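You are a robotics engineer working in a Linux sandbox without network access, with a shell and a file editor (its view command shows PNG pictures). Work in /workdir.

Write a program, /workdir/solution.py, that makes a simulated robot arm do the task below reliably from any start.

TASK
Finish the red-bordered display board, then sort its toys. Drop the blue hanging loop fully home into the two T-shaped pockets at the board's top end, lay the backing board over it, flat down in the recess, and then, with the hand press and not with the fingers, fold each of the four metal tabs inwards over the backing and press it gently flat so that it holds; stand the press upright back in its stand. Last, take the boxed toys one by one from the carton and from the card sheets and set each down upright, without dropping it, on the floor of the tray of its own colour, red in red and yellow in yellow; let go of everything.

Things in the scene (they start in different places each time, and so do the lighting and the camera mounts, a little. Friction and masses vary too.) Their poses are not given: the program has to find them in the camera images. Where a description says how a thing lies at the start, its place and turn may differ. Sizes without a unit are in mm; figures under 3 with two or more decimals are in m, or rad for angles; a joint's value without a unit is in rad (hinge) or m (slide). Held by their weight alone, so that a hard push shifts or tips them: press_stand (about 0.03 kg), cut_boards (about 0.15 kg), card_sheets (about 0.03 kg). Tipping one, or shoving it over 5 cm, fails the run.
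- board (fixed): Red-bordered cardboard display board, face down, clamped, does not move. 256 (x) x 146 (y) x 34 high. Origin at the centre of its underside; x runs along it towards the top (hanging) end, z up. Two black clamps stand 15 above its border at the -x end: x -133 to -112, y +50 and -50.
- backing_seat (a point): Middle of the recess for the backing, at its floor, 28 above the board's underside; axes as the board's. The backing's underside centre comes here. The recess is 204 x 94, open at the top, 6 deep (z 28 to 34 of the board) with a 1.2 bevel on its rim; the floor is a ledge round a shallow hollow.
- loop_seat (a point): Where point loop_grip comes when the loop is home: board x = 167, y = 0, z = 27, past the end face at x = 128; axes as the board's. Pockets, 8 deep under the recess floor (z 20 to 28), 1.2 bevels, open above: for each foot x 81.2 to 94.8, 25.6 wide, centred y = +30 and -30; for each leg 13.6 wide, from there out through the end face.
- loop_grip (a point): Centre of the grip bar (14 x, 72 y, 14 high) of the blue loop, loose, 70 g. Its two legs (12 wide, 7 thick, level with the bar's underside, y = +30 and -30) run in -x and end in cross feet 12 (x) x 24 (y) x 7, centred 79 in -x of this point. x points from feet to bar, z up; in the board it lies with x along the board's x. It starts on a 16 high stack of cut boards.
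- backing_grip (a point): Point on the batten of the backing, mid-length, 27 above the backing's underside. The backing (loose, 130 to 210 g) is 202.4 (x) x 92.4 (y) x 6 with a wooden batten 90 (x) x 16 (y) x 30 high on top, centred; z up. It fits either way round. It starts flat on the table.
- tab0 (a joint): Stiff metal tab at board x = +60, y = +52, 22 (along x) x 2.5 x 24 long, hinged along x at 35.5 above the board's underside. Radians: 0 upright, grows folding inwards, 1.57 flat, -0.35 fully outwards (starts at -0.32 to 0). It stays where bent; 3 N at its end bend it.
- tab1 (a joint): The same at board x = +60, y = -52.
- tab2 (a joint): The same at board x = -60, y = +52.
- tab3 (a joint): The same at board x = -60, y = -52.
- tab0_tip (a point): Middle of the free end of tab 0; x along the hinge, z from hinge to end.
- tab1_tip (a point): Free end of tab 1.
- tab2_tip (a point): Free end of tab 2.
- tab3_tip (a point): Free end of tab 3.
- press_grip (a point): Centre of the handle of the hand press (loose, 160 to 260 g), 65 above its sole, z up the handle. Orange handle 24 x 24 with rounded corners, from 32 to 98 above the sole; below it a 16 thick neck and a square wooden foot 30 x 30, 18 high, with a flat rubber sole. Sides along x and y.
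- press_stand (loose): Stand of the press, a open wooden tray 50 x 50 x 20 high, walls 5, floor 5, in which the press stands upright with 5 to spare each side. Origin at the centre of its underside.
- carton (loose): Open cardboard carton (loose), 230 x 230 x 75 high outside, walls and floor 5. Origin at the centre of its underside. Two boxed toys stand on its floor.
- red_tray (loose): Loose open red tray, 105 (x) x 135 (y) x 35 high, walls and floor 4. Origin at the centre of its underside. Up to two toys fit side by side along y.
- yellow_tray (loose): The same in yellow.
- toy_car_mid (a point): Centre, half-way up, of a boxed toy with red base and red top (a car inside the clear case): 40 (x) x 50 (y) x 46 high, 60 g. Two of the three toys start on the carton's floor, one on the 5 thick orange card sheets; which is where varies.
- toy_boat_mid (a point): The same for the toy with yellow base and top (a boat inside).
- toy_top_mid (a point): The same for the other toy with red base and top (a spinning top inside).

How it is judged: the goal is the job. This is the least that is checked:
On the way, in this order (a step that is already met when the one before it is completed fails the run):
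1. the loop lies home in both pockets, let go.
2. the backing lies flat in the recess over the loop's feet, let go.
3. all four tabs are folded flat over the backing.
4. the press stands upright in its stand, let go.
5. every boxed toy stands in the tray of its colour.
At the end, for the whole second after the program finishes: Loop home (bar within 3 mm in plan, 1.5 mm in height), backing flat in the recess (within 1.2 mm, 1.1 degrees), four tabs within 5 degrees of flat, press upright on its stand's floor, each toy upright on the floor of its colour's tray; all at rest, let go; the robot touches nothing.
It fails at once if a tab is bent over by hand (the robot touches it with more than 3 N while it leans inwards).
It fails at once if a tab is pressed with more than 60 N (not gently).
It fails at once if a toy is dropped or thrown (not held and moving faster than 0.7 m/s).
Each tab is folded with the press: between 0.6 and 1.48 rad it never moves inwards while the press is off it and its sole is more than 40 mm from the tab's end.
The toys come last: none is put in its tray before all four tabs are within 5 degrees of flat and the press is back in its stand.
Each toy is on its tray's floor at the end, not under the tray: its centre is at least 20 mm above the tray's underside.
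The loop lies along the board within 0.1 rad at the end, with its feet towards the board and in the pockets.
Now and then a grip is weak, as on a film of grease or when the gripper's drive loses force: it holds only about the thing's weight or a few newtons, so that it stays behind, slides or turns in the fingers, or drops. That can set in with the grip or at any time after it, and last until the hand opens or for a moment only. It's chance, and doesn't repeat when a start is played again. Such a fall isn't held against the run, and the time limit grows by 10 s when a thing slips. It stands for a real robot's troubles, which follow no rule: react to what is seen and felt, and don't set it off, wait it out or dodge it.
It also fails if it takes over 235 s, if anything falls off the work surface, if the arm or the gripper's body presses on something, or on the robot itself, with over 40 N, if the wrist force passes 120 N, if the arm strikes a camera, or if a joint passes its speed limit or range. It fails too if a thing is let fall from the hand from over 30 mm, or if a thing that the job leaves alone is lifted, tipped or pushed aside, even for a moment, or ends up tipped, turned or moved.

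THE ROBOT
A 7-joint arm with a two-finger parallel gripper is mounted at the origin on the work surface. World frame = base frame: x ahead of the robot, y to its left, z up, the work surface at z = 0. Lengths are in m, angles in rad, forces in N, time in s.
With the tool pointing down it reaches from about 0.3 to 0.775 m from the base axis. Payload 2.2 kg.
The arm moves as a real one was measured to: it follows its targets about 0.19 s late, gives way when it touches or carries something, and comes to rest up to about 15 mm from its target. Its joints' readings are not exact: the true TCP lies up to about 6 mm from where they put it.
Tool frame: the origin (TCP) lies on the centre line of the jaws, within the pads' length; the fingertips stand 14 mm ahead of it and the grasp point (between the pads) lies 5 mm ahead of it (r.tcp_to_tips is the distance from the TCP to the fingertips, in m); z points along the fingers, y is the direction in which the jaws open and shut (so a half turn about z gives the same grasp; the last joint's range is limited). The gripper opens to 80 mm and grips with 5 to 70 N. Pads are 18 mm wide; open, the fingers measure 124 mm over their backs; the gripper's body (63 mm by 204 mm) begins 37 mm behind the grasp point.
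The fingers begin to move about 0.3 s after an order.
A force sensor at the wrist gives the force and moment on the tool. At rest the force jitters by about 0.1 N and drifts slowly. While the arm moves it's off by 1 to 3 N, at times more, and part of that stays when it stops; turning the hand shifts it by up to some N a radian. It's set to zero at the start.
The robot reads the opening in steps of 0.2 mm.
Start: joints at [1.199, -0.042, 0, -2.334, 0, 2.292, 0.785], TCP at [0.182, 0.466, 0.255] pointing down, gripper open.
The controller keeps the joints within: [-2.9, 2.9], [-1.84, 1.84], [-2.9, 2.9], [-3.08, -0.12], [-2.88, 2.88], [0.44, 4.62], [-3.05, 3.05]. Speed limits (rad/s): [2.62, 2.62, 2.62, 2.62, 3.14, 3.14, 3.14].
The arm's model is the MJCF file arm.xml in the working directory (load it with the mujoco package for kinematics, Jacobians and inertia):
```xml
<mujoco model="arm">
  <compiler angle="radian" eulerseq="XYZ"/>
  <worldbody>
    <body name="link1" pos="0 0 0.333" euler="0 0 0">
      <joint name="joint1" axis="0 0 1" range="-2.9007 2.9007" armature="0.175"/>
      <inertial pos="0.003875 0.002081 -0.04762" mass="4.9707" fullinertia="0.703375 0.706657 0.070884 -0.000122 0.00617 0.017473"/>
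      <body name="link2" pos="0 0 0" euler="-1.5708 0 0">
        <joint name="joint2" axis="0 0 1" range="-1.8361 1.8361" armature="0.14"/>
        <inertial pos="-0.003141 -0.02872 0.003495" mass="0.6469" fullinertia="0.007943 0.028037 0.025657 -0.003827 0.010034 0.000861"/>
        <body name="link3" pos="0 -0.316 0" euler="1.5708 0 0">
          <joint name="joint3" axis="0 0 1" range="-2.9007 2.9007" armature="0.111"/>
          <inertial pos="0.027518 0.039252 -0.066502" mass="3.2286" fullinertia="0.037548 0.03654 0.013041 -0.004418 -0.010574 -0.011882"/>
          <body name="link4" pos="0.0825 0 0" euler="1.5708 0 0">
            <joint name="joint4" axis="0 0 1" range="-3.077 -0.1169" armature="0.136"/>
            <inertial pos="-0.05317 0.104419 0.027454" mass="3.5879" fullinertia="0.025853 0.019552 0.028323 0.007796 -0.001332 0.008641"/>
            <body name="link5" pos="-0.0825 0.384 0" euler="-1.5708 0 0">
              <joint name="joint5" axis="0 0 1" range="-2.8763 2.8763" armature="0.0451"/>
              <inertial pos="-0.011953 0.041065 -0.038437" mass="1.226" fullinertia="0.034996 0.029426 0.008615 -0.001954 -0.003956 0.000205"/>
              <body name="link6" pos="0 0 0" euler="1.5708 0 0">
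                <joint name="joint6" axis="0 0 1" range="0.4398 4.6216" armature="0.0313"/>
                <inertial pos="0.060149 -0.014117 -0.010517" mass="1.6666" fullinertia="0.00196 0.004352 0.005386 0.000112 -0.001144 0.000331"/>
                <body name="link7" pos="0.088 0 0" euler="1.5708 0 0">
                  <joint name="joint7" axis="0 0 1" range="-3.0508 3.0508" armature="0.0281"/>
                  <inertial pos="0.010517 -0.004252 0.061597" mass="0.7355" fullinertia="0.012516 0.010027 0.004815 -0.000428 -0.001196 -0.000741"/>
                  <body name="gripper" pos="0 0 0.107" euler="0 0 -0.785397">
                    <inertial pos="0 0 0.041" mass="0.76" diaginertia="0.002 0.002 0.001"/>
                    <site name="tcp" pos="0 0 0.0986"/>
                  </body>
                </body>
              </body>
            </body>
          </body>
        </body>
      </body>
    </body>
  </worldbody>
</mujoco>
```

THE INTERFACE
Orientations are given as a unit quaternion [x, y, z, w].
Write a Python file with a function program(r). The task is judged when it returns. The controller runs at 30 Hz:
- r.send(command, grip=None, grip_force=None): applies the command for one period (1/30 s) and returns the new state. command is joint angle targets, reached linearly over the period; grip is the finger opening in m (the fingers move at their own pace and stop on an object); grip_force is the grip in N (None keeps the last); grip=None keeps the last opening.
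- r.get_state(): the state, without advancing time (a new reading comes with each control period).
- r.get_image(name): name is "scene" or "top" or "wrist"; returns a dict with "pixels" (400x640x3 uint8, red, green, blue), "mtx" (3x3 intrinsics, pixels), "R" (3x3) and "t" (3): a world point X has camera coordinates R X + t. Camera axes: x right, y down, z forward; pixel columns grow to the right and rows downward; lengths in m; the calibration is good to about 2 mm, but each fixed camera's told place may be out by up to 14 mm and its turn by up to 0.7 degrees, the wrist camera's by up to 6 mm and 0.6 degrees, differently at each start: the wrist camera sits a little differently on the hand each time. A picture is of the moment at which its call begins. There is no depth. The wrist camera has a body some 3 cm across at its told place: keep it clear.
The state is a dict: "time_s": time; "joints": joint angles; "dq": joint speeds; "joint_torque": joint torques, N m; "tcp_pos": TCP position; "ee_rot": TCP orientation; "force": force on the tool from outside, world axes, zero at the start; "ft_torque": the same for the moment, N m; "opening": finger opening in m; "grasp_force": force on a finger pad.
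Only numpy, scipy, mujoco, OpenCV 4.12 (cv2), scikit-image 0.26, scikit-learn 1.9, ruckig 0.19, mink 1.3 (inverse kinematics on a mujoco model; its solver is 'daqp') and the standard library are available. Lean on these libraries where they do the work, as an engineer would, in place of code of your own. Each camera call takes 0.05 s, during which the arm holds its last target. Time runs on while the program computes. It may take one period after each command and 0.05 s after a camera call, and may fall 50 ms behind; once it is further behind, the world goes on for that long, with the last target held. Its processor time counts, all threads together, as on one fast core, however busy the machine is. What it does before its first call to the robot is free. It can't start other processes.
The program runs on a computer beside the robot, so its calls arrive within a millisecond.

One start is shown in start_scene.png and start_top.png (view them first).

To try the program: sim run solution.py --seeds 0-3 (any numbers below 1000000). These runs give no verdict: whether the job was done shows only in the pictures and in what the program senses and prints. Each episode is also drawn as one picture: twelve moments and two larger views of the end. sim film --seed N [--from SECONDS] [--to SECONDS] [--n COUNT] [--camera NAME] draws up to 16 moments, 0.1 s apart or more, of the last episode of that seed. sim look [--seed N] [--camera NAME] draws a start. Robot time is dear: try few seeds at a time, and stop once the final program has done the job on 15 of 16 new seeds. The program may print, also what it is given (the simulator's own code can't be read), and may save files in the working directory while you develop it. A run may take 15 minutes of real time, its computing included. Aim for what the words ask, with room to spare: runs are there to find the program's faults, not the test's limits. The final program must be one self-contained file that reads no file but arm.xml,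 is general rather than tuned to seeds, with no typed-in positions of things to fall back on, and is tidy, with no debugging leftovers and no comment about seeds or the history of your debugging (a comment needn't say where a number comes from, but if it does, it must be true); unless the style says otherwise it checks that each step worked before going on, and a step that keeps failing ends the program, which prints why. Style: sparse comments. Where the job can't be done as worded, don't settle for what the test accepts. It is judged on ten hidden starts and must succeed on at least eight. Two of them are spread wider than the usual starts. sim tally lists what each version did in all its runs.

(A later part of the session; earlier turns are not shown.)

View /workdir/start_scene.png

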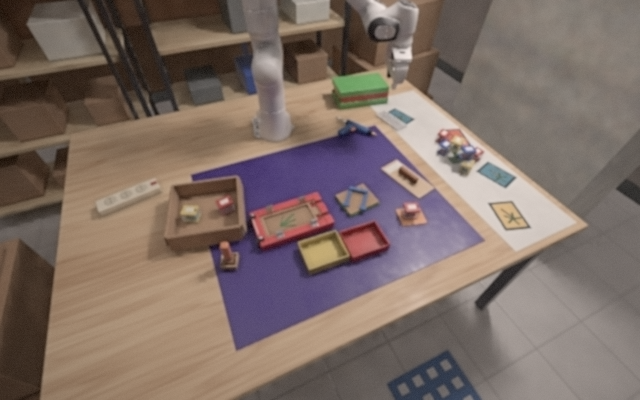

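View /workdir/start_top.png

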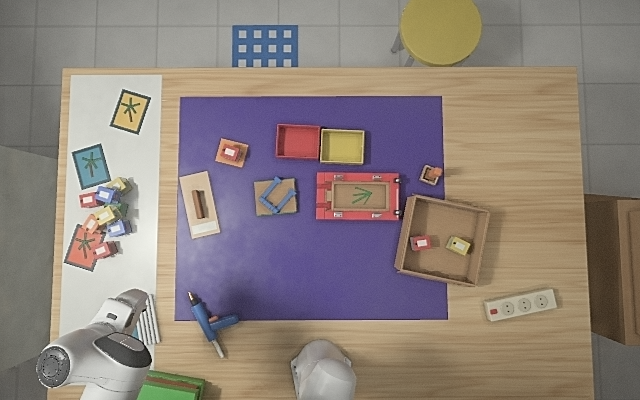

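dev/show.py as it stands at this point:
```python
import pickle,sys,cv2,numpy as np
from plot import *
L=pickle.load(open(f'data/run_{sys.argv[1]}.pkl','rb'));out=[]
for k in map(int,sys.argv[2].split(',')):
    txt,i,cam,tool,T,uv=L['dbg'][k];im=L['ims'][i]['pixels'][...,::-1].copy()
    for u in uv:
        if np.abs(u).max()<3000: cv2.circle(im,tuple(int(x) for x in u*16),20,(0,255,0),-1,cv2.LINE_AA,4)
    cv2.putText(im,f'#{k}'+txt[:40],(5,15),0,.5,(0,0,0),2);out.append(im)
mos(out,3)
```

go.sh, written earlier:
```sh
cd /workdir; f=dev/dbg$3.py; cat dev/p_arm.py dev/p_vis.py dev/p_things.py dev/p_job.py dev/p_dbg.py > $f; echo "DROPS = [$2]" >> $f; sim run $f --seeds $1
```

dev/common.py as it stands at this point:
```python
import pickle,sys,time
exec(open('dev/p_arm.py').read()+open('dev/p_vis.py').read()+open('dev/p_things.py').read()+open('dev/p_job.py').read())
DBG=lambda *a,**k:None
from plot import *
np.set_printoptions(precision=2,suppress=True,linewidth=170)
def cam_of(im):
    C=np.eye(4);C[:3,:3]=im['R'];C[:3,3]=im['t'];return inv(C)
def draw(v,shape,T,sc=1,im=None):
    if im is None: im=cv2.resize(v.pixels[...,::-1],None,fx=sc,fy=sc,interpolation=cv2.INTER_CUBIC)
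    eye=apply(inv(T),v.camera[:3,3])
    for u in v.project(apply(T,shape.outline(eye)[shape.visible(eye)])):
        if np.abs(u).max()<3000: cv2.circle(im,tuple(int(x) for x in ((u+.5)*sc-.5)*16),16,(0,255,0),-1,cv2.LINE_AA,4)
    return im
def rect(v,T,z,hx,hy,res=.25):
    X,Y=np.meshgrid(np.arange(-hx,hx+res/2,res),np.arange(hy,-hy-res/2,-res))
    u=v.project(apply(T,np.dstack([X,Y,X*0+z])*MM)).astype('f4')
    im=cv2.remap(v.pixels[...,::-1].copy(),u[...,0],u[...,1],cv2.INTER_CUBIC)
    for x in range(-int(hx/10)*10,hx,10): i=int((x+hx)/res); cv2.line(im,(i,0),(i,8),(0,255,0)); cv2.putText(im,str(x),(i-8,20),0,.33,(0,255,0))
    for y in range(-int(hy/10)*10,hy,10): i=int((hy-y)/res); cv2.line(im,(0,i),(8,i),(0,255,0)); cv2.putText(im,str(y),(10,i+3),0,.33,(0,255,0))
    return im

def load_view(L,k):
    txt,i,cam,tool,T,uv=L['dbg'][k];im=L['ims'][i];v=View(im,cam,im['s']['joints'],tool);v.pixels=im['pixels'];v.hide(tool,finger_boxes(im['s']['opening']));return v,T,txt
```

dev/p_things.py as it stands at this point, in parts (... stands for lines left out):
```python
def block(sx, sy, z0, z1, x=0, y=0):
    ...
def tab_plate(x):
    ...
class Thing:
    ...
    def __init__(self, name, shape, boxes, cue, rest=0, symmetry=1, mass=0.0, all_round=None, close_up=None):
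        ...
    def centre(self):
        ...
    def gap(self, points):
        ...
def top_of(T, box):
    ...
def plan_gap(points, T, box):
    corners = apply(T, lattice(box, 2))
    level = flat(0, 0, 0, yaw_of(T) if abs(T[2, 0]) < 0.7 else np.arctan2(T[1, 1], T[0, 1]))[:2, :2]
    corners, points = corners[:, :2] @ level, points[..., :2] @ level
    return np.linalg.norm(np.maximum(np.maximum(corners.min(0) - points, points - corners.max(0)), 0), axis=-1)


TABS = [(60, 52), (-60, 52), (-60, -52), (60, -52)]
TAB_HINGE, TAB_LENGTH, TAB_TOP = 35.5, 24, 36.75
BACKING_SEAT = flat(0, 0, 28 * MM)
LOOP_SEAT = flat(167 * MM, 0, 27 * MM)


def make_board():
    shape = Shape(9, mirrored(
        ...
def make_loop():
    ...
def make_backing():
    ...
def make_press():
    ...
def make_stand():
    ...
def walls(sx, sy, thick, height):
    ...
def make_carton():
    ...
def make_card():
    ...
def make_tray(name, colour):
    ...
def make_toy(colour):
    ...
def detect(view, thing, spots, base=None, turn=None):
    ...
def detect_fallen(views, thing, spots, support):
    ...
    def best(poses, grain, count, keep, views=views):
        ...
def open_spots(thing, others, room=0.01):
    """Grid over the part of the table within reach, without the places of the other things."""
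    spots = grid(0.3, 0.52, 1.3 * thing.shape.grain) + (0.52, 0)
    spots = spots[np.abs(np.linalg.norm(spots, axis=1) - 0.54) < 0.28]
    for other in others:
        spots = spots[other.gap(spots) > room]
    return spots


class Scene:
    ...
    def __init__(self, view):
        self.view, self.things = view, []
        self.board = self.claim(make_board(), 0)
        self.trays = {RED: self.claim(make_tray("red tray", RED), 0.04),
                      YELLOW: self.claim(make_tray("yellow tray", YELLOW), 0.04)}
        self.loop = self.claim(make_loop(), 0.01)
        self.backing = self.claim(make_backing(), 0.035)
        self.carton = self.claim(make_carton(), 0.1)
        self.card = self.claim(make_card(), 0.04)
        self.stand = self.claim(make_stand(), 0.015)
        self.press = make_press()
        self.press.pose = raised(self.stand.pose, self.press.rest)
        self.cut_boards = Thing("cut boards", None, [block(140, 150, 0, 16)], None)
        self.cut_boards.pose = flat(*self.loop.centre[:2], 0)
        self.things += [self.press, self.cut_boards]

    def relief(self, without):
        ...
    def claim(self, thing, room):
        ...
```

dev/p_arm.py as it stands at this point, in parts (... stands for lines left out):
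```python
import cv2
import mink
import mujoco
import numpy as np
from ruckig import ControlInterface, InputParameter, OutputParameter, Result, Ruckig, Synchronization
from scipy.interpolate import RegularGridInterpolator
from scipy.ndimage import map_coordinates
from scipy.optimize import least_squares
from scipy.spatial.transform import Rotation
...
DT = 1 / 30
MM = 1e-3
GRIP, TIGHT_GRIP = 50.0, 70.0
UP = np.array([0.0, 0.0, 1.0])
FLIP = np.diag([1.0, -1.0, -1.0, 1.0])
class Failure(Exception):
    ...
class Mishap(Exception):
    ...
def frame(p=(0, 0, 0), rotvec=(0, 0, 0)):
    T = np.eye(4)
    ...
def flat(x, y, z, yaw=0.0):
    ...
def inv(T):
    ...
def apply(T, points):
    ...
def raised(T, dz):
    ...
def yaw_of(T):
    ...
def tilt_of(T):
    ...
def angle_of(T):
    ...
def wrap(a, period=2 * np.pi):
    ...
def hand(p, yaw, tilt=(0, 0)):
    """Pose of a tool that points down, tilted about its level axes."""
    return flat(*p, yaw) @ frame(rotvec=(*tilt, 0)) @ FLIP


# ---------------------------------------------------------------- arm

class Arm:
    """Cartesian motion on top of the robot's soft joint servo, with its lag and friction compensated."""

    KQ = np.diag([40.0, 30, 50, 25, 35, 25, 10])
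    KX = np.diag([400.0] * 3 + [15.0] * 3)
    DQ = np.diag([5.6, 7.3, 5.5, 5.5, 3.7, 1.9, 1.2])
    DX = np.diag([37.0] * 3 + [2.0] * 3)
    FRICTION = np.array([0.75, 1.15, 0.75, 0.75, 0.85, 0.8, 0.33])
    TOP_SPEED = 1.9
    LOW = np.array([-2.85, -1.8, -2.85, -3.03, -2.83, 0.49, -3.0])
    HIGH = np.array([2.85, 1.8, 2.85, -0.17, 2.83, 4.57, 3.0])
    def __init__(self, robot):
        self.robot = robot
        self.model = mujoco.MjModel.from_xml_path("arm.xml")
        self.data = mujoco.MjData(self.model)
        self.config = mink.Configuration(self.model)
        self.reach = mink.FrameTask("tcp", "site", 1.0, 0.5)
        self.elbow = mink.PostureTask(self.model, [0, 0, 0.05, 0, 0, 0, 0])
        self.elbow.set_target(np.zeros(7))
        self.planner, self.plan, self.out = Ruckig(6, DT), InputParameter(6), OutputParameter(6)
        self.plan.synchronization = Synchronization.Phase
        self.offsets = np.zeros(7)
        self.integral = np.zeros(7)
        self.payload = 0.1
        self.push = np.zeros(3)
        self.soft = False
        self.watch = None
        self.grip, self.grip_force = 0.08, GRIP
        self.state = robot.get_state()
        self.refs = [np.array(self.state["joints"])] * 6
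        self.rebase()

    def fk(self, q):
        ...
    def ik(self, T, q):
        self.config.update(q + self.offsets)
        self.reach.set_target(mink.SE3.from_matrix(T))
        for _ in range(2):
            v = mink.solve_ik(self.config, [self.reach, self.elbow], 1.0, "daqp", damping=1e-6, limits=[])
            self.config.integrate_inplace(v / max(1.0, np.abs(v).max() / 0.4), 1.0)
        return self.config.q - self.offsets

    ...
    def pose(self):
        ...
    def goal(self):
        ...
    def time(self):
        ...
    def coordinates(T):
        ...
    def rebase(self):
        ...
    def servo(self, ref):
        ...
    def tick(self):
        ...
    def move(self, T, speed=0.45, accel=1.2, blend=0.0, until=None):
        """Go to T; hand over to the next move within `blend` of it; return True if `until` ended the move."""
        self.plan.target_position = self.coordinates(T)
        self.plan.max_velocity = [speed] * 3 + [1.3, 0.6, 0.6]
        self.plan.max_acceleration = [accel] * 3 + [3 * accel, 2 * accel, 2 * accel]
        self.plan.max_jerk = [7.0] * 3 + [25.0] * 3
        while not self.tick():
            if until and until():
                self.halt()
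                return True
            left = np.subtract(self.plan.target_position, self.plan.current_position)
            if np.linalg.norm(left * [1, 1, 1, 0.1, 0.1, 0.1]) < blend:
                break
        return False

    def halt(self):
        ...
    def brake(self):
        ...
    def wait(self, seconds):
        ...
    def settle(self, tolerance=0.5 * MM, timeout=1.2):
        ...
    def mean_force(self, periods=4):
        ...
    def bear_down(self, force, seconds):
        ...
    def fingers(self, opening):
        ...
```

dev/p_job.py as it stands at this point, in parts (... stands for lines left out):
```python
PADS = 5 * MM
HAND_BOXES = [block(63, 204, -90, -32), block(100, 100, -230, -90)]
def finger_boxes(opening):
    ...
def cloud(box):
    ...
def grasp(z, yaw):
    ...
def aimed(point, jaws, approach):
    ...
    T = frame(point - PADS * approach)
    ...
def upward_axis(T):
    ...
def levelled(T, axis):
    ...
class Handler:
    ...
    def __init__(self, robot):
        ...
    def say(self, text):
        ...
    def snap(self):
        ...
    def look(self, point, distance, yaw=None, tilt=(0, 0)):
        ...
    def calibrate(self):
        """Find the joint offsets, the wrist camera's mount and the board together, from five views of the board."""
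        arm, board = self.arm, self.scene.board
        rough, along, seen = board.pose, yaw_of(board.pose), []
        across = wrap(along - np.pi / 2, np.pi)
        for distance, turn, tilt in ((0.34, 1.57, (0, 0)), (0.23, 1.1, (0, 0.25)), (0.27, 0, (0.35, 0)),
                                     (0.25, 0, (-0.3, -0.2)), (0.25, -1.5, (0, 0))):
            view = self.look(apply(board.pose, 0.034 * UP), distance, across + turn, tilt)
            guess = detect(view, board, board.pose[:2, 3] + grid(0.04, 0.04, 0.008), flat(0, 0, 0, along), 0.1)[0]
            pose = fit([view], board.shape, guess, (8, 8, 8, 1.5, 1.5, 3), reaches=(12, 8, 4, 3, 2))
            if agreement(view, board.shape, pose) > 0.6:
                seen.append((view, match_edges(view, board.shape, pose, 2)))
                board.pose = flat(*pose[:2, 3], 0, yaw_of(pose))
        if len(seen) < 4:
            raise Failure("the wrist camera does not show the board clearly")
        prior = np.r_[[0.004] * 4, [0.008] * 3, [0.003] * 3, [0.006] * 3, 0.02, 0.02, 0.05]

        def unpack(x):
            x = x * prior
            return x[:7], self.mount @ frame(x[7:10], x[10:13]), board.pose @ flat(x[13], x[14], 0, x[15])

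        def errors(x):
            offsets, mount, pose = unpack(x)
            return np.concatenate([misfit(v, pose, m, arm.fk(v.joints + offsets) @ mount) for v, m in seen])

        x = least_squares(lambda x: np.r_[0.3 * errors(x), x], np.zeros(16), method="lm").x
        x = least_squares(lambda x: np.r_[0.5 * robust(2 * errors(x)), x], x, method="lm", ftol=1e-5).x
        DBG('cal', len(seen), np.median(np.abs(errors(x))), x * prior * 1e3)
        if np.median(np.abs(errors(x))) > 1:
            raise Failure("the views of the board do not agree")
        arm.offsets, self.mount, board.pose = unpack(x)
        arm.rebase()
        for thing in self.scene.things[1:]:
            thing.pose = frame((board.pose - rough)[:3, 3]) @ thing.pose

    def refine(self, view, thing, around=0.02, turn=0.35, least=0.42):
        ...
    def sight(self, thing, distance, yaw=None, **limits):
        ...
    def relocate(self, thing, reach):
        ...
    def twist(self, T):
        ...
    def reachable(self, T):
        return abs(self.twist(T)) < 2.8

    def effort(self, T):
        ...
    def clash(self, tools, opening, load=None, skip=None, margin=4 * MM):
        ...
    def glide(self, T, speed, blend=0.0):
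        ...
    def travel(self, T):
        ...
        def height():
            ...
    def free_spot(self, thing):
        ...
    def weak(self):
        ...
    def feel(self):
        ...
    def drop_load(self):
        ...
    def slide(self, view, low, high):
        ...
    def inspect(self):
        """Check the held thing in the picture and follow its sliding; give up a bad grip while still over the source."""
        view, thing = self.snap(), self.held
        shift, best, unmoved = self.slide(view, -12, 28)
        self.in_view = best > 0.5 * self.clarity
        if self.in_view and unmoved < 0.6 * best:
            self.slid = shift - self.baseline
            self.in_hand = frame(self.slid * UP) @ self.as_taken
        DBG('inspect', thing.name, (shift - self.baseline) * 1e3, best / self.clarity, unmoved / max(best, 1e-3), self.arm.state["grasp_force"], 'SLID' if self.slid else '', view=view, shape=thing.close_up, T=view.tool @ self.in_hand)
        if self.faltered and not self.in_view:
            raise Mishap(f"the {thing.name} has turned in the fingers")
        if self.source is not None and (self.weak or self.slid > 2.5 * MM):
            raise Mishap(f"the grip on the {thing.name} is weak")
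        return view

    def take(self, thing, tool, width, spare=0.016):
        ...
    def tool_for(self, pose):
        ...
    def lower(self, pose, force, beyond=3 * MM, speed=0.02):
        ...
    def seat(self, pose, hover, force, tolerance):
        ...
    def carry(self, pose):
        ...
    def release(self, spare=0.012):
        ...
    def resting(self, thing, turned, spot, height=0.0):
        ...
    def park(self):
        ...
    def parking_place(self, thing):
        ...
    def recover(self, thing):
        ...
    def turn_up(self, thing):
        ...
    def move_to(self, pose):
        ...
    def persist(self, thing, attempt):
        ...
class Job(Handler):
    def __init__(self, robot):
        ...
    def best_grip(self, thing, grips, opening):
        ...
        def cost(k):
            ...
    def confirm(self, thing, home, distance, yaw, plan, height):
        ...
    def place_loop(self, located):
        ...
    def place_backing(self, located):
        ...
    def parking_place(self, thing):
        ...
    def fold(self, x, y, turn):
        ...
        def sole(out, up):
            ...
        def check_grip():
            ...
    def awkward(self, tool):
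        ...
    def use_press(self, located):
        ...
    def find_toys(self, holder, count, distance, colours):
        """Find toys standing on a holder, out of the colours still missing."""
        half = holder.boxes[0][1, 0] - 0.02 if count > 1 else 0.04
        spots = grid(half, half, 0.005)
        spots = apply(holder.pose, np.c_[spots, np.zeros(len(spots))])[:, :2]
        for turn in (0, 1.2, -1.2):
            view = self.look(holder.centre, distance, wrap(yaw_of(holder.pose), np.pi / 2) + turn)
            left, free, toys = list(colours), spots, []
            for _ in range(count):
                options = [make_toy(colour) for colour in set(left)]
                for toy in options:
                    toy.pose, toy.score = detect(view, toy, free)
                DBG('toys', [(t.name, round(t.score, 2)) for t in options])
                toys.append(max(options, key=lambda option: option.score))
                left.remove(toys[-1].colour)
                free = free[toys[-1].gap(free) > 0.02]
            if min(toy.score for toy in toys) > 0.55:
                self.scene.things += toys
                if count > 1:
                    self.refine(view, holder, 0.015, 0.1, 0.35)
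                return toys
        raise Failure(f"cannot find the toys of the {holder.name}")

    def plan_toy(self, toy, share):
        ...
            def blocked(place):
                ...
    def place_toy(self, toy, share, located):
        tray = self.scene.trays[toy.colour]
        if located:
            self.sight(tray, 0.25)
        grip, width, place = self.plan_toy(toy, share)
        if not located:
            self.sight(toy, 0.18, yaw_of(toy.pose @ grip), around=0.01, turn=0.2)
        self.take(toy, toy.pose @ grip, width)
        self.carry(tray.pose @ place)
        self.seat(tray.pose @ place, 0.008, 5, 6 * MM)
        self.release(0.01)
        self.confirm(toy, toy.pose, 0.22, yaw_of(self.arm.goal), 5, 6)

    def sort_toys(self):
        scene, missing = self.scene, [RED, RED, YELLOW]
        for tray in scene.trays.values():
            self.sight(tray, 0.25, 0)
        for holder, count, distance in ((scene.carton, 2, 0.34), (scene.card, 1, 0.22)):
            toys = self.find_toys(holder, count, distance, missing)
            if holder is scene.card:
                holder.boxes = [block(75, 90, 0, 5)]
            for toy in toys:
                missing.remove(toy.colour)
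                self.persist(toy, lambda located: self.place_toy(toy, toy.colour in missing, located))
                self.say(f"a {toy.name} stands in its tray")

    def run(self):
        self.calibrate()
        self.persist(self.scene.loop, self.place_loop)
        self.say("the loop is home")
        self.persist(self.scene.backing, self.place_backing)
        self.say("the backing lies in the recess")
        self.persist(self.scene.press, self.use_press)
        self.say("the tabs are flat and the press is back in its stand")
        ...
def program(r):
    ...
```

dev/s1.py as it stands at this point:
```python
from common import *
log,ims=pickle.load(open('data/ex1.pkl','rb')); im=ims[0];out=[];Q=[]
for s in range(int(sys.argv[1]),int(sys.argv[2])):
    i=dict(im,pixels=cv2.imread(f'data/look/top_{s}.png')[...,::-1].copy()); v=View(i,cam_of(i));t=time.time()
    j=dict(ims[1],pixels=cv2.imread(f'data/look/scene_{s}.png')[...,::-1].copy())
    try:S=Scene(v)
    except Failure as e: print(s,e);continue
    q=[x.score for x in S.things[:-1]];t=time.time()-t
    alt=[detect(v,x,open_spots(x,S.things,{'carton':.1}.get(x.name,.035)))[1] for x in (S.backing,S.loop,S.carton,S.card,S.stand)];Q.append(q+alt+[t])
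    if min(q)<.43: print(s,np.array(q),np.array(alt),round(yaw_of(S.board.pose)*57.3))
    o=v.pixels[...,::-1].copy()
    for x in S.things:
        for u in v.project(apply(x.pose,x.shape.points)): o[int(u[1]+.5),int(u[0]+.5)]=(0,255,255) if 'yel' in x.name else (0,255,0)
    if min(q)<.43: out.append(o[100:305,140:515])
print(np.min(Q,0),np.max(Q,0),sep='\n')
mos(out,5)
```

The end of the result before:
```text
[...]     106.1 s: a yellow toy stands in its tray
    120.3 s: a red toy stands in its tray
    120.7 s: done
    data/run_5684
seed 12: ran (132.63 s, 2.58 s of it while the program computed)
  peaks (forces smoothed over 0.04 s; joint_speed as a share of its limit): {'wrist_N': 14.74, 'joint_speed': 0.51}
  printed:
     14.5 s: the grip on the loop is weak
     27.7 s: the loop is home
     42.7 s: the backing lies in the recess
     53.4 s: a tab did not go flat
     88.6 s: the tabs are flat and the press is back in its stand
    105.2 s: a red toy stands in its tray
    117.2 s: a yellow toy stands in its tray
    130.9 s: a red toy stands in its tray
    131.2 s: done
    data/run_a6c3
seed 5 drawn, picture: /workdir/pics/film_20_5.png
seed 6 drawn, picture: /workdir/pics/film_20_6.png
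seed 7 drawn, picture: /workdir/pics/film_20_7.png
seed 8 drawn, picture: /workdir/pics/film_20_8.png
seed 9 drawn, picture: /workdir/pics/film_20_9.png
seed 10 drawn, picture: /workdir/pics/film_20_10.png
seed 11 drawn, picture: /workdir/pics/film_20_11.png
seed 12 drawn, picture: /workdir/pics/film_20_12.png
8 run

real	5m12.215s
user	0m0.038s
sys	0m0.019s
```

```bash
cd /workdir; grep -H -B3 -E "weak|not go" data/run_*.txt | cut -c10-110; echo; for f in data/run_*.txt; do echo $f; grep -E "lower" $f | cut -c15-60 | paste -sd' '; grep confirm $f | cut -c16-70 | sed 's/#.*//' | paste -sd' '; grep plan $f | cut -c13- | paste -sd'|';  done; cat data/run_*.txt | grep inspect | grep -v SLID | awk '{n=($3=="red"||$3=="yellow")?1:0; print $3,$(4+n),$(5+n),$(6+n)}' | python -c "
import sys,collections,numpy as np
D=collections.defaultdict(list)
for l in sys.stdin: a=l.split();D[a[0]].append(list(map(float,a[1:])))
for k,v in D.items(): print(k,len(v),np.min(v,0),np.max(v,0))"; grep -h SLID data/run_*.txt
```

```text
3660.txt-  14.9 closed loop 13.750 49.971
3660.txt-  14.9 baseline -0.393 0.245 [-0.22  0.08 -0.11] #1
3660.txt-  15.4 inspect loop 6.354 1.156 0.257 3.228 SLID #2
3660.txt:  15.4 >> the grip on the loop is weak

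3660.txt-  34.4 closed backing 15.750 49.983
3660.txt-  34.4 baseline -0.227 0.210 [-0.34  0.3  -1.07] #11
3660.txt-  34.9 inspect backing 8.791 1.056 0.110 7.487 SLID #12
3660.txt:  34.9 >> the grip on the backing is weak

5684.txt-  79.8 closed red toy 39.750 50.000
5684.txt-  79.8 baseline 1.782 0.292 [0. 0. 0.] #38
5684.txt-  80.3 inspect red toy 0.197 0.997 0.928 9.652  #39
5684.txt:  80.3 >> the grip on the red toy is weak

a6c3.txt-  14.0 closed loop 13.500 49.994
a6c3.txt-  14.0 baseline 0.503 0.216 [-0.24 -0.   -0.04] #1
a6c3.txt-  14.5 inspect loop 0.476 1.037 0.989 21.221  #2
a6c3.txt:  14.5 >> the grip on the loop is weak

a6c3.txt-  50.0 inspect press 1.927 1.461 0.477 49.481 SLID #21
a6c3.txt-  53.2 lower [-0.08 -0.83 -2.74] 13.917
a6c3.txt-  53.4 inspect press 2.048 1.488 0.982 49.457 SLID #22
a6c3.txt:  53.4 >> a tab did not go flat

c564.txt-  40.0 baseline -0.947 0.412 [0. 0. 0.] #15
c564.txt-  40.5 inspect press -0.185 0.894 0.938 49.302  #16
c564.txt-  41.3 inspect press 2.639 1.109 0.236 70.000 SLID #17
c564.txt:  41.3 >> the grip on the press is weak

c564.txt-  48.8 closed press 23.500 49.997
c564.txt-  48.8 baseline 0.770 0.457 [0. 0. 0.] #19
c564.txt-  49.3 inspect press 6.207 0.925 -0.028 70.084 SLID #20
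c564.txt:  49.3 >> the grip on the press is weak

data/run_3660.txt
 0.31 -0.29 -6.28] 0.032  0.58 -0.85 -0.84] 2.296  0.56  0.86 -6.52] -0.557 -0.05  0.62 -1.04] 7.306 -0.09  0.03 -1.15] 13.754 -0.15 -3.66 -1.17] 11.392  0.08 -3.52 -1.21] 11.572  0.52 -0.09 -1.13] 14.179 -0.3  -0.61  0.04] 2.600 1.03 0.02 0.88] 2.094 0.91 0.   0.58] 1.869  0.9  -0.05  0.23] 1.368
loop 0.795 [ 0.52 -0.4  -1.5 ] 1.786  backing 0.917 [ 0.71 -0.11 -0.76] 0.189  stand 0.619 [0.28 0.09 1.01] 0.671  red toy 0.605 [ 0.02 -0.16  0.37] 0.809  yellow toy 0.561 [ 0.35  0.42 -2.45] 0.325  red toy 0.754 [ 0.85 -0.03 -0.72] 0.722 
0.314 0.040 0.043 [  0. -29.] 0.000|0.038 0.040 0.043 [0. 0.] 0.000|0.311 0.040 0.043 [ 0. 29.] 0.000
data/run_4648.txt
 0.26 -0.44 -0.59] 3.415  0.04  0.74 -0.84] 6.756  0.44 -0.7  -0.89] 13.850  0.06  3.71 -1.02] 12.106 -0.03  3.55 -1.  ] 12.681  0.05 -0.58 -0.87] 13.926  0.27  0.49 -0.06] 2.525  0.88 -0.34  0.59] 1.404 0.95 0.01 0.31] 1.345  0.92 -0.19  0.06] 1.586
loop 0.827 [ 0.96  0.31 -0.29] 0.543  backing 0.996 [ 0.47 -0.46 -0.76] 0.250  stand 0.667 [ 0.14 -0.64  1.11] 0.948  red toy 0.596 [-0.13 -0.4  -1.5 ] 0.357  red toy 0.763 [ 0.25 -0.89 -2.83] 0.206  yellow toy 0.526 [ 0.21 -0.49 -1.71] 0.298 
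0.275 0.040 0.043 [  0. -29.] 0.000|0.227 0.040 0.043 [ 0. 29.] 0.000|0.121 0.040 0.043 [0. 0.] 0.000
data/run_4855.txt
 0.45 -0.43 -0.5 ] 2.798 -0.01  0.62 -0.76] 6.691 -0.05 -0.02 -0.58] 13.907  0.21 -3.36 -0.59] 12.946 -0.26 -3.98 -0.58] 12.839  1.12  0.21 -0.54] 14.526 -0.14 -0.75 -0.01] 2.666 0.84 0.16 0.15] 1.182 0.73 0.1  0.37] 1.547 0.85 0.15 0.07] 1.213
loop 0.693 [ 0.33 -0.68 -0.29] 0.492  backing 0.943 [ 0.3   0.16 -0.8 ] 0.411  stand 0.703 [0.54 0.16 0.39] 0.361  red toy 0.588 [ 0.17 -0.55 -1.05] 0.768  yellow toy 0.588 [ 0.01 -1.14 -2.33] 0.955  red toy 0.877 [-0.19  0.29  0.12] 0.678 
0.273 0.040 0.043 [  0. -29.] 0.000|0.007 0.040 0.043 [0. 0.] 0.000|0.285 0.040 0.043 [ 0. 29.] 0.000
data/run_5684.txt
 0.48 -0.77 -0.7 ] 2.589  0.02  0.77 -0.58] 6.336  0.04 -0.44 -1.01] 13.603 -0.23 -4.35 -1.04] 11.117  0.51 -3.77 -1.05] 11.288  0.56 -0.43 -0.98] 13.152 -0.34 -0.67  0.  ] 2.124  1.08  0.37 -5.58] 0.647  0.73 -0.11  0.46] 1.930  0.95 -0.02  0.53] 1.228  0.77 -0.38  0.07] 1.776
loop 0.769 [0.97 0.53 0.37] 0.982  backing 1.000 [ 0.33 -0.31 -0.69] 0.421  stand 0.683 [0.34 0.25 1.04] 0.830  red toy 0.623 [ 0.21 -0.61 -0.09] 1.169  yellow toy 0.588 [-0.1  -0.17 -1.36] 0.323  red toy 0.605 [-0.44  0.19  0.67] 0.372 
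0.271 0.040 0.043 [ 0. 29.] 0.000|0.203 0.040 0.043 [ 0. 29.] 0.000|0.053 0.040 0.043 [0. 0.] 0.000|0.334 0.040 0.043 [  0. -29.] 0.000
data/run_7eb5.txt
 0.44 -0.7  -0.68] 2.209 -0.01  0.72 -0.68] 5.850  0.01  0.4  -0.97] 13.582 -0.04 -3.74 -1.04] 11.339  0.26 -3.37 -1.08] 12.031  0.65  0.45 -0.93] 13.516 -0.3  -0.59 -0.01] 2.429 0.91 0.2  0.26] 1.517  0.7  -0.07  0.5 ] 1.512  0.85  0.32 -0.05] 1.392
loop 0.667 [ 0.54 -0.78 -0.72] 0.349  backing 1.000 [ 0.4  -0.13 -0.72] 0.528  stand 0.655 [0.36 0.22 0.73] 0.430  red toy 0.588 [ 0.21 -0.66 -1.28] 0.434  yellow toy 0.588 [ 0.2  -0.77 -2.86] 0.842  red toy 0.807 [-0.08 -0.69 -2.72] 0.686 
0.305 0.040 0.043 [  0. -29.] 0.000|0.018 0.040 0.043 [0. 0.] 0.000|0.299 0.040 0.043 [ 0. 29.] 0.000
data/run_a6c3.txt
 0.53 -1.48 -2.06] 0.563  0.47 -0.58 -0.65] 2.674  0.02  0.61 -0.51] 7.253 -0.08 -0.83 -2.74] 13.917  0.02  0.6  -2.09] 1.158 -0.14  0.05 -0.75] 16.339  0.03  3.51 -0.58] 12.879 -0.02  3.26 -0.57] 13.364 -1.19  0.21 -0.73] 14.062 0.07 0.66 0.11] 2.229 0.93 0.08 0.63] 1.892  0.84 -0.2   0.59] 1.846 0.87 0.08 0.04] 1.907
loop 0.827 [ 0.76  0.58 -0.29] 1.635  backing 1.000 [ 0.65 -0.71 -0.58] 0.193  stand 0.669 [ 0.72 -0.34  0.01] 0.286  red toy 0.588 [-0.42  1.61 -3.56] 1.117  yellow toy 0.588 [ 0.04  2.03 -3.66] 2.049  red toy 0.693 [-0.34  1.69 -2.59] 1.897 
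0.308 0.040 0.043 [  0. -29.] 0.000|0.050 0.040 0.043 [0. 0.] 0.000|0.284 0.040 0.043 [ 0. 29.] 0.000
data/run_c564.txt
 0.22 -0.34 -1.11] 3.497  0.16  0.72 -0.51] 5.597  1.16 -0.73 -0.52] 0.387  0.81 -0.46  1.18] 0.464 -0.65 -0.54 -1.28] 13.656  0.19 -3.48 -1.33] 11.213  0.13 -3.48 -1.35] 11.170 -0.02 -0.47 -1.33] 13.587 -0.33 -0.61 -0.06] 1.955 0.92 0.05 0.68] 1.330 0.91 0.17 0.29] 1.655  0.96 -0.1   0.18] 1.303
loop 0.679 [ 0.78 -0.77  0.08] 0.266  backing 0.886 [ 0.47 -0.1  -0.61] 0.381  stand 0.708 [0.22 0.45 1.1 ] 0.736  red toy 0.649 [ 0.05 -0.87 -2.24] 0.857  yellow toy 0.588 [ 0.27 -0.71 -1.43] 0.863  red toy 0.737 [-0.49 -0.37 -1.66] 0.815 
0.266 0.040 0.043 [  0. -29.] 0.000|0.026 0.040 0.043 [0. 0.] 0.000|0.306 0.040 0.043 [ 0. 29.] 0.000
data/run_f4a2.txt
 0.44 -0.86 -0.93] 2.707  0.06  0.71 -0.73] 6.119 -0.2  -0.11 -1.05] 14.008  0.17 -3.28 -0.97] 12.149  0.4  -3.7  -0.97] 12.105  0.25 -0.21 -1.03] 13.917 -0.32 -0.63  0.04] 2.277 0.84 0.35 0.28] 1.828 0.71 0.4  0.37] 1.351  0.9  -0.21  0.32] 1.390
loop 0.654 [ 0.97 -0.81 -0.53] 0.068  backing 1.000 [ 0.44 -0.35 -0.62] 0.365  stand 0.669 [0.45 0.31 1.33] 0.440  red toy 0.588 [-0.55 -1.09 -1.69] 0.536  red toy 0.702 [-0.36 -1.25 -3.06] 0.635  yellow toy 0.588 [-0.16 -0.82 -1.84] 1.110 
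0.318 0.040 0.043 [  0. -29.] 0.000|0.295 0.040 0.043 [ 0. 29.] 0.000|0.111 0.040 0.043 [0. 0.] 0.000
loop 33 [-0.221  0.67   0.901] [0.858 1.078 1.   ]
backing 32 [-0.511  0.645  0.963] [0.831 1.432 1.   ]
press 131 [-0.53   0.796  0.687] [1.475 1.303 1.   ]
red 65 [-1.576  0.884  0.723] [0.56  1.077 1.   ]
yellow 32 [-0.496  0.893  0.746] [0.935 1.119 1.   ]
  15.4 inspect loop 6.354 1.156 0.257 3.228 SLID #2
  34.9 inspect backing 8.791 1.056 0.110 7.487 SLID #12
  50.0 inspect press 1.927 1.461 0.477 49.481 SLID #21
  53.4 inspect press 2.048 1.488 0.982 49.457 SLID #22
  41.3 inspect press 2.639 1.109 0.236 70.000 SLID #17
  49.3 inspect press 6.207 0.925 -0.028 70.084 SLID #20
```

```bash
cd /workdir; python - <<'E'
def sub(s,a,b,n=1):
    assert s.count(a)>=1,a
    return s.replace(a,b)
s=open('dev/p_things.py').read()
s=sub(s,"TAB_HINGE, TAB_LENGTH, TAB_TOP = 35.5, 24, 36.75","PRESSED_TAB = 36")
s=sub(s,"grid(0.3, 0.52,","grid(0.3, 0.56,")
s=sub(s,'''        self.press = make_press()
''','''        # Glare can bleach the card sheets, so keep the runners-up too.
        self.cards = [self.card]
        for _ in range(2):
            card = make_card()
            card.pose = detect(view, card, open_spots(card, self.things + self.cards, 0.04))[0]
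            self.cards.append(card)
        self.press = make_press()
''')
open('dev/p_things.py','w').write(s)
s=open('dev/p_arm.py').read()
s=sub(s,"        self.plan.target_position = self.coordinates(T)\n","        target = self.coordinates(T)\n        target[:2] *= min(1, self.REACH / np.hypot(*target[:2]))\n        self.plan.target_position = target\n")
s=sub(s,"    TOP_SPEED = 1.9\n","    TOP_SPEED, REACH = 1.9, 0.795\n")
s=sub(s,"self.reach","self.pose_task")
open('dev/p_arm.py','w').write(s)
s=open('dev/p_job.py').read()
s=sub(s,"TAB_TOP","PRESSED_TAB")
s=sub(s,"if self.in_view and unmoved < 0.6 * best:","if self.in_view and unmoved < 0.6 * best and (self.faltered or abs(shift - self.baseline) > 2.5 * MM):")
s=sub(s,"return abs(self.twist(T)) < 2.8","return abs(self.twist(T)) < 2.8 and np.hypot(*T[:2, 3]) < 0.78")
s=sub(s,"for thing in self.scene.things[1:]:","for thing in self.scene.things[1:] + self.scene.cards[1:]:")
s=sub(s,"yaw_of(self.arm.goal), 5, 6)","yaw_of(self.arm.goal), 5, 8)")
s=sub(s,'''        raise Failure(f"cannot find the toys of the {holder.name}")
''','''        return []
''')
s=sub(s,'"""Find toys standing on a holder, out of the colours still missing."""','"""The toys standing on a holder, out of the colours still missing; none unless all of them show."""')
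i=s.index('    def sort_toys');j=s.index('    def run(')
s=s[:i]+'''    def sort_toys(self):
        scene, missing = self.scene, [RED, RED, YELLOW]
        for tray in scene.trays.values():
            self.sight(tray, 0.25, 0)
        for holders, count, distance in (([scene.carton], 2, 0.34), (scene.cards, 1, 0.22)):
            toys = next(filter(None, (self.find_toys(holder, count, distance, missing) for holder in holders)), None)
            if not toys:
                raise Failure(f"cannot find the toys of the {holders[0].name}")
            if holders is scene.cards:
                scene.card.boxes = [block(75, 90, 0, 5)]
            for toy in toys:
                missing.remove(toy.colour)
                self.persist(toy, lambda located: self.place_toy(toy, toy.colour in missing, located))
                self.say(f"a {toy.name} stands in its tray")

'''+s[j:]
open('dev/p_job.py','w').write(s)
s=open('dev/s1.py').read()
s=s.replace("v=View(i,cam_of(i));","v=View(i,cam_of(i));v.pixels=i['pixels'];").replace("S.things[:-1]","S.things[:-2]").replace("for x in S.things:","for x in S.things[:-2]:").replace("min(q)<.43","q[6]-alt[3]<.15 or q[4]-alt[0]<.15 or q[5]-alt[2]<.1")
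open('dev/s1.py','w').write(s)
E
python dev/s1.py 0 80; rm data/run_*.txt; bash dev/go.sh 13-16 "('press',4.6),('toy',1.75)"
```

```text
24 [0.81 0.89 0.99 0.57 0.7  0.52 0.3  0.59] [0.24 0.   0.17 0.17 0.  ] 88
34 [0.75 0.79 0.97 0.54 0.46 0.28 0.59 0.57] [0.25 0.14 0.18 0.19 0.  ] 90
46 [0.8  0.88 0.99 0.65 0.75 0.29 0.68 0.56] [0.3  0.2  0.2  0.21 0.14] 92
[ 0.74  0.74  0.89  0.48  0.4   0.28  0.3   0.4   0.22  0.    0.15  0.16 -0.05  1.56]
[0.83 0.92 1.   0.7  0.8  0.68 0.72 0.6  0.32 0.22 0.24 0.33 0.24 2.67]
seed 13: stopped at 218.98 s: the program stopped with an error, or used up its computing time (218.98 s, 32.15 s of it while the program computed)
  peaks (forces smoothed over 0.04 s; joint_speed as a share of its limit): {'wrist_N': 21.69, 'joint_speed': 0.62}
  printed:
    Traceback (most recent call last):
      File "/workdir/dev/dbg.py", line 1415, in program
        pickle.dump(_L, open(name + '.pkl', 'wb')); open(name + '.txt', 'w').write('\n'.join(_L.get('txt', [])) + '\n')
        ~~~~~~~~~~~^^^^^^^^^^^^^^^^^^^^^^^^^^^^^^^
    OSError: [Errno 27] File too large
     21.4 s: the loop is home
     36.5 s: the backing lies in the recess
     47.3 s: the press is slipping
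     54.0 s: the fingers bumped on the way to the press
     63.5 s: the grip on the press is weak
     97.4 s: the tabs are flat and the press is back in its stand
    108.9 s: the red toy left the fingers
    113.2 s: moving the red toy to an open place
    121.9 s: the fingers missed the red toy
    135.9 s: moving the red toy to an open place
    162.8 s: turning the red toy up
    192.9 s: a red toy stands in its tray
    205.0 s: a red toy stands in its tray
    218.6 s: a yellow toy stands in its tray
    219.0 s: done
    data/run_037f
seed 14: ran (178.83 s, 39.32 s of it while the program computed)
  peaks (forces smoothed over 0.04 s; joint_speed as a share of its limit): {'wrist_N': 14.84, 'joint_speed': 0.59}
  printed:
     21.3 s: the loop is home
     35.5 s: the backing lies in the recess
     46.2 s: the press is slipping
     54.3 s: the grip on the press is weak
     86.6 s: the tabs are flat and the press is back in its stand
     98.1 s: the red toy left the fingers
    111.1 s: moving the red toy to an open place
    129.1 s: the fingers bumped on the way to the red toy
    133.7 s: moving the red toy to an open place
    141.2 s: the fingers bumped on the way to the red toy
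    145.8 s: moving the red toy to an open place
    153.2 s: the fingers bumped on the way to the red toy
    157.8 s: moving the red toy to an open place
    165.4 s: the fingers bumped on the way to the red toy
    170.0 s: moving the red toy to an open place
    177.4 s: the fingers bumped on the way to the red toy
    stopped: six attempts with the red toy went wrong
    data/run_c167
seed 15: stopped at 235.01 s: out of time (235.01 s, 25.73 s of it while the program computed)
  peaks (forces smoothed over 0.04 s; joint_speed as a share of its limit): {'wrist_N': 14.27, 'joint_speed': 0.63}
  printed:
     21.6 s: the loop is home
     36.5 s: the backing lies in the recess
     80.6 s: the press does not go down into its place
    107.2 s: the press does not go down into its place
    123.1 s: the tabs are flat and the press is back in its stand
    134.4 s: the red toy left the fingers
    138.8 s: moving the red toy to an open place
    145.6 s: the fingers bumped on the way to the red toy
    158.1 s: moving the red toy to an open place
    186.8 s: turning the red toy up
    216.9 s: a red toy stands in its tray
    228.4 s: a yellow toy stands in its tray
seed 16: stopped at 199.27 s: the program stopped with an error, or used up its computing time (199.27 s, 18.13 s of it while the program computed)
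  peaks (forces smoothed over 0.04 s; joint_speed as a share of its limit): {'wrist_N': 14.68, 'joint_speed': 0.63}
  printed:
    Traceback (most recent call last):
      File "/workdir/dev/dbg.py", line 1415, in program
        pickle.dump(_L, open(name + '.pkl', 'wb')); open(name + '.txt', 'w').write('\n'.join(_L.get('txt', [])) + '\n')
        ~~~~~~~~~~~^^^^^^^^^^^^^^^^^^^^^^^^^^^^^^^
    OSError: [Errno 27] File too large
     22.1 s: the loop is home
     37.0 s: the backing lies in the recess
     47.9 s: the press is slipping
     53.8 s: the hand bumped into something
     90.9 s: the tabs are flat and the press is back in its stand
    102.8 s: the red toy left the fingers
    107.2 s: moving the red toy to an open place
    118.2 s: the grip on the red toy is weak
    125.0 s: moving the red toy to an open place
    143.6 s: turning the red toy up
    173.9 s: a red toy stands in its tray
    185.6 s: a yellow toy stands in its tray
    198.9 s: a red toy stands in its tray
    199.3 s: done
    data/run_5f22
seed 13 drawn, picture: /workdir/pics/film_24_13.png
seed 14 drawn, picture: /workdir/pics/film_24_14.png
seed 15 drawn, picture: /workdir/pics/film_24_15.png
seed 16 drawn, picture: /workdir/pics/film_24_16.png
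4 run
```

```bash
cd /workdir; awk '($1>42 && $1<60) || $1>95' data/run_c167.txt | cut -c1-120; python dev/show.py c167 $(grep -E "relocate" data/run_c167.txt | sed 's/.*#//' | head -6 | paste -sd,); sim film --seed 15 --from 42 --to 82 --n 12 --camera wrist
```

View /workdir/m.png

```text
  42.9 inspect press -0.569 0.898 0.915 49.945  #19
  44.4 INJECT press [ 0.55 -0.09  0.12]
  46.0 lower [-0.66 -4.32 -4.65] 11.403
  46.2 inspect press -2.928 0.875 -0.209 66.380 SLID #20
  46.2 >> the press is slipping
  49.9 lower [ 0.31  0.68 -1.22] 1.279
  53.8 closed press 24.000 47.801
  53.8 baseline 2.299 0.356 [0. 0. 0.] #21
  54.3 inspect press 9.793 1.135 0.079 5.848 SLID #22
  54.3 >> the grip on the press is weak
  55.3 lower [ 0.28  0.81 -5.96] -0.678
  59.2 closed press 23.500 49.945
  59.2 baseline 3.061 0.404 [0. 0. 0.] #23
  59.7 inspect press -0.109 1.072 0.948 49.949  #24
  95.3 closed red toy 39.750 49.999
  95.3 baseline 0.813 0.291 [0. 0. 0.] #46
  95.8 inspect red toy 0.018 0.999 0.984 49.999  #47
  96.7 inspect red toy 0.155 0.998 0.987 49.999  #48
  97.1 INJECT toy [ 0.51 -0.28  0.13]
  98.1 >> the red toy left the fingers
 102.5 fallen [0.22 0.34 0.33 0.3 ]
 102.5 relocate red toy 0.343 [700.8  -29.03  54.11] [ 0.26  0.92 -0.3 ] #49
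 102.5 relocate red toy 0.343 [700.8  -29.03  54.11] [ 0.26  0.92 -0.3 ] #50
 111.1 fallen [0.28 0.57 0.51 0.39]
 111.1 relocate red toy 0.570 [ 627.86 -172.9    24.67] [0.   1.   0.01] #51
 111.1 relocate red toy 0.570 [ 627.86 -172.9    24.67] [0.   1.   0.01] #52
 111.1 >> moving the red toy to an open place
 129.1 >> the fingers bumped on the way to the red toy
 133.7 fallen [0.34 0.57 0.46 0.45]
 133.7 relocate red toy 0.572 [ 627.44 -172.91   24.66] [ 0.  1. -0.] #53
 133.7 relocate red toy 0.572 [ 627.44 -172.91   24.66] [ 0.  1. -0.] #54
 133.7 >> moving the red toy to an open place
 141.2 >> the fingers bumped on the way to the red toy
 145.8 fallen [0.34 0.57 0.47 0.42]
 145.8 relocate red toy 0.574 [ 627.4  -172.95   24.74] [ 0.  1. -0.] #55
 145.8 relocate red toy 0.574 [ 627.4  -172.95   24.74] [ 0.  1. -0.] #56
 145.8 >> moving the red toy to an open place
 153.2 >> the fingers bumped on the way to the red toy
 157.8 fallen [0.3  0.58 0.46 0.42]
 157.8 relocate red toy 0.582 [ 627.41 -172.95   24.77] [0. 1. 0.] #57
 157.8 relocate red toy 0.582 [ 627.41 -172.95   24.77] [0. 1. 0.] #58
 157.8 >> moving the red toy to an open place
 165.4 >> the fingers bumped on the way to the red toy
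 170.0 fallen [0.34 0.57 0.47 0.44]
 170.0 relocate red toy 0.575 [ 627.43 -172.97   24.74] [ 0.  1. -0.] #59
 170.0 relocate red toy 0.575 [ 627.43 -172.97   24.74] [ 0.  1. -0.] #60
 170.0 >> moving the red toy to an open place
 177.4 >> the fingers bumped on the way to the red toy
picture: /workdir/pics/part_0_15.png
```

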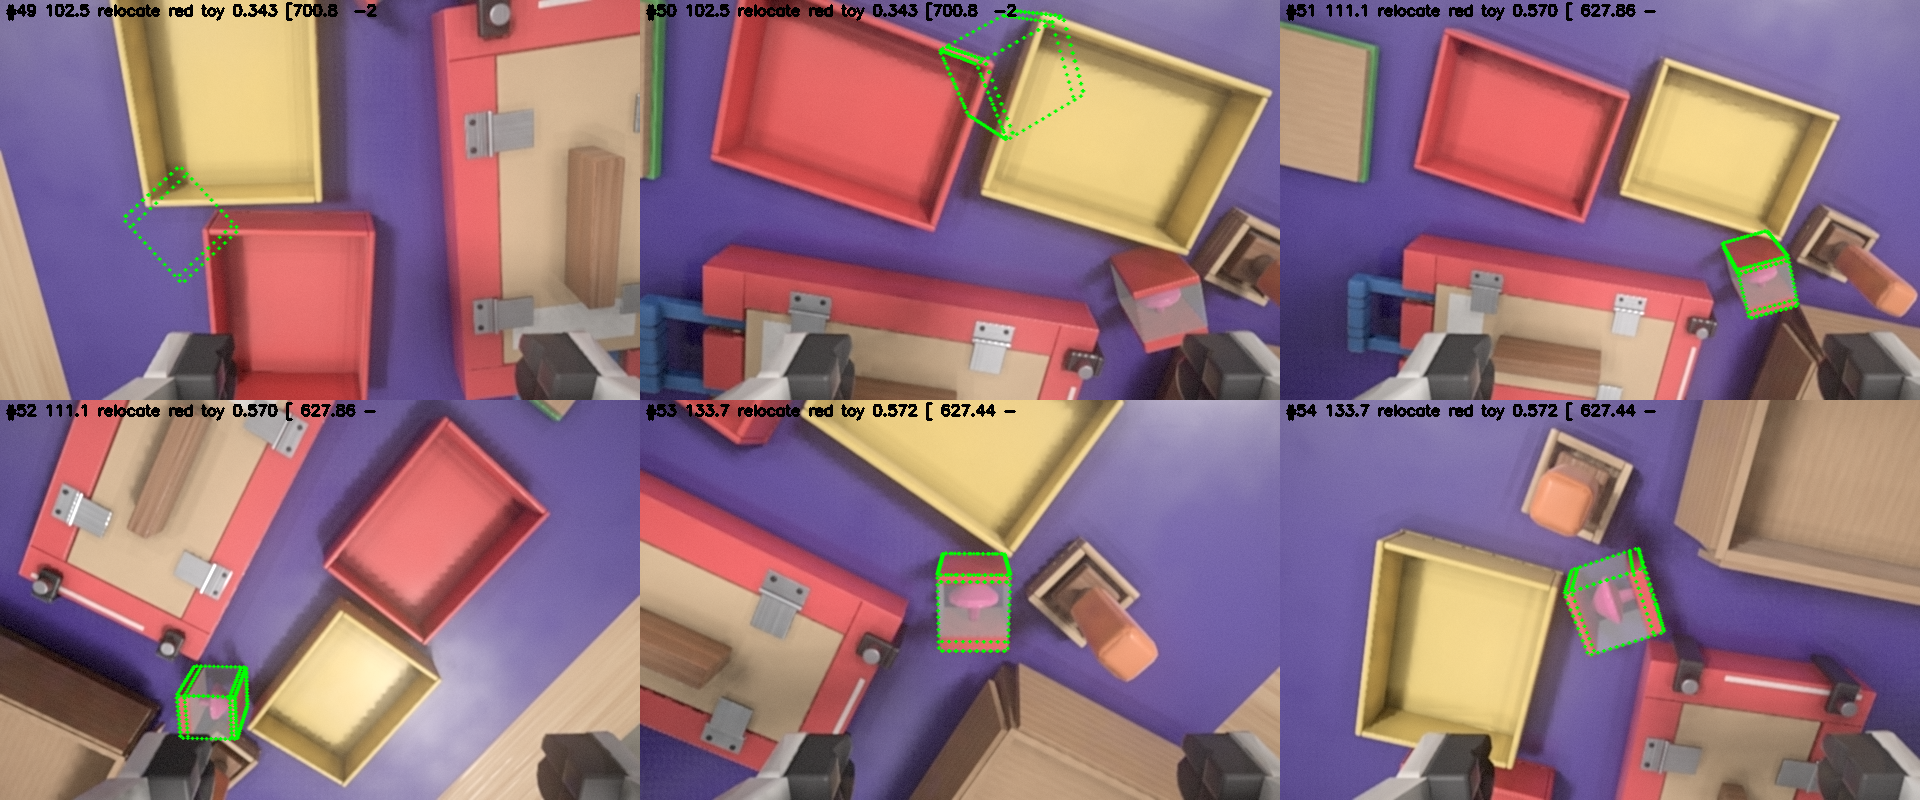

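View /workdir/pics/part_0_15.png

```bash
cd /workdir; python - <<'E'
import pickle,numpy as np
np.set_printoptions(precision=3,suppress=True,linewidth=170)
L=pickle.load(open('data/run_c167.pkl','rb'));S=[l[1] for l in L['log'] if 104<l[1]['time_s']<130]
for s in S[::15]: print(round(s['time_s'],1),s['tcp_pos'],s['joints'][4:],s['force'].round(1))
E
```

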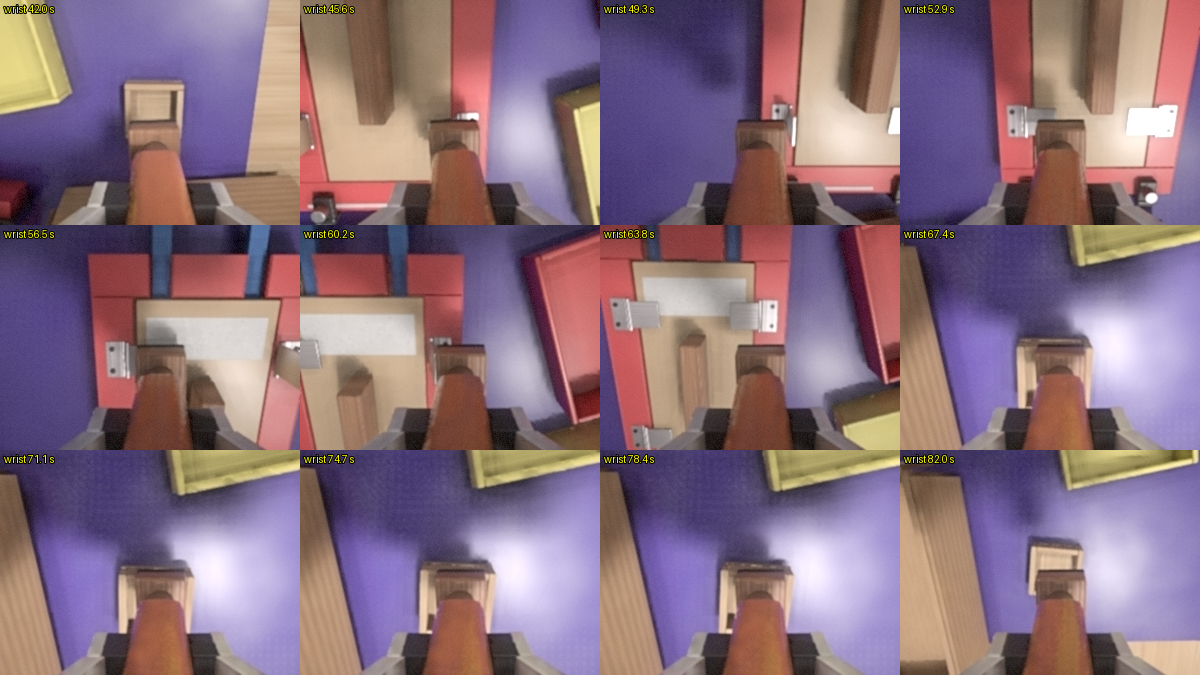

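```text
108.2 [ 0.661 -0.056  0.211] [-0.007  2.228  0.411] [-0.5  0.  -0.2]
108.7 [ 0.678 -0.05   0.265] [-0.007  2.085  0.423] [ 2.2  0.2 -1. ]
109.3 [ 0.685 -0.048  0.286] [-0.007  2.027  0.419] [ 0.5 -0.2 -0.7]
109.8 [ 0.669 -0.038  0.286] [-0.007  2.058 -0.053] [-0.6  0.5 -0.2]
110.3 [ 0.647 -0.025  0.286] [-0.007  2.093 -0.687] [ 0.7 -0.8 -0.6]
110.8 [ 0.626 -0.013  0.286] [-0.007  2.122 -1.297] [-0.9  0.5  1. ]
126.3 [ 0.621 -0.011  0.286] [-0.007  2.129 -1.42 ] [0.  0.9 0.8]
126.8 [ 0.619 -0.063  0.242] [-0.007  2.226 -1.098] [ 0.2 -0.8 -1.8]
127.3 [ 0.615 -0.123  0.194] [-0.007  2.32  -0.542] [-0.7  1.3 -1.4]
127.8 [ 0.612 -0.182  0.146] [-0.007  2.396 -0.115] [ 0.1  0.6 -0.8]
128.3 [ 0.612 -0.188  0.12 ] [-0.007  2.44  -0.105] [-0.6 -0.7 -0.4]
128.8 [ 0.612 -0.188  0.079] [-0.006  2.511 -0.105] [-0.1 -0.4  0.1]
129.3 [ 0.614 -0.189  0.075] [-0.007  2.524 -0.105] [-0.2  0.2 -0. ]
129.8 [ 0.613 -0.188  0.077] [-0.007  2.515 -0.105] [-0.3  0.5 -1.6]
```

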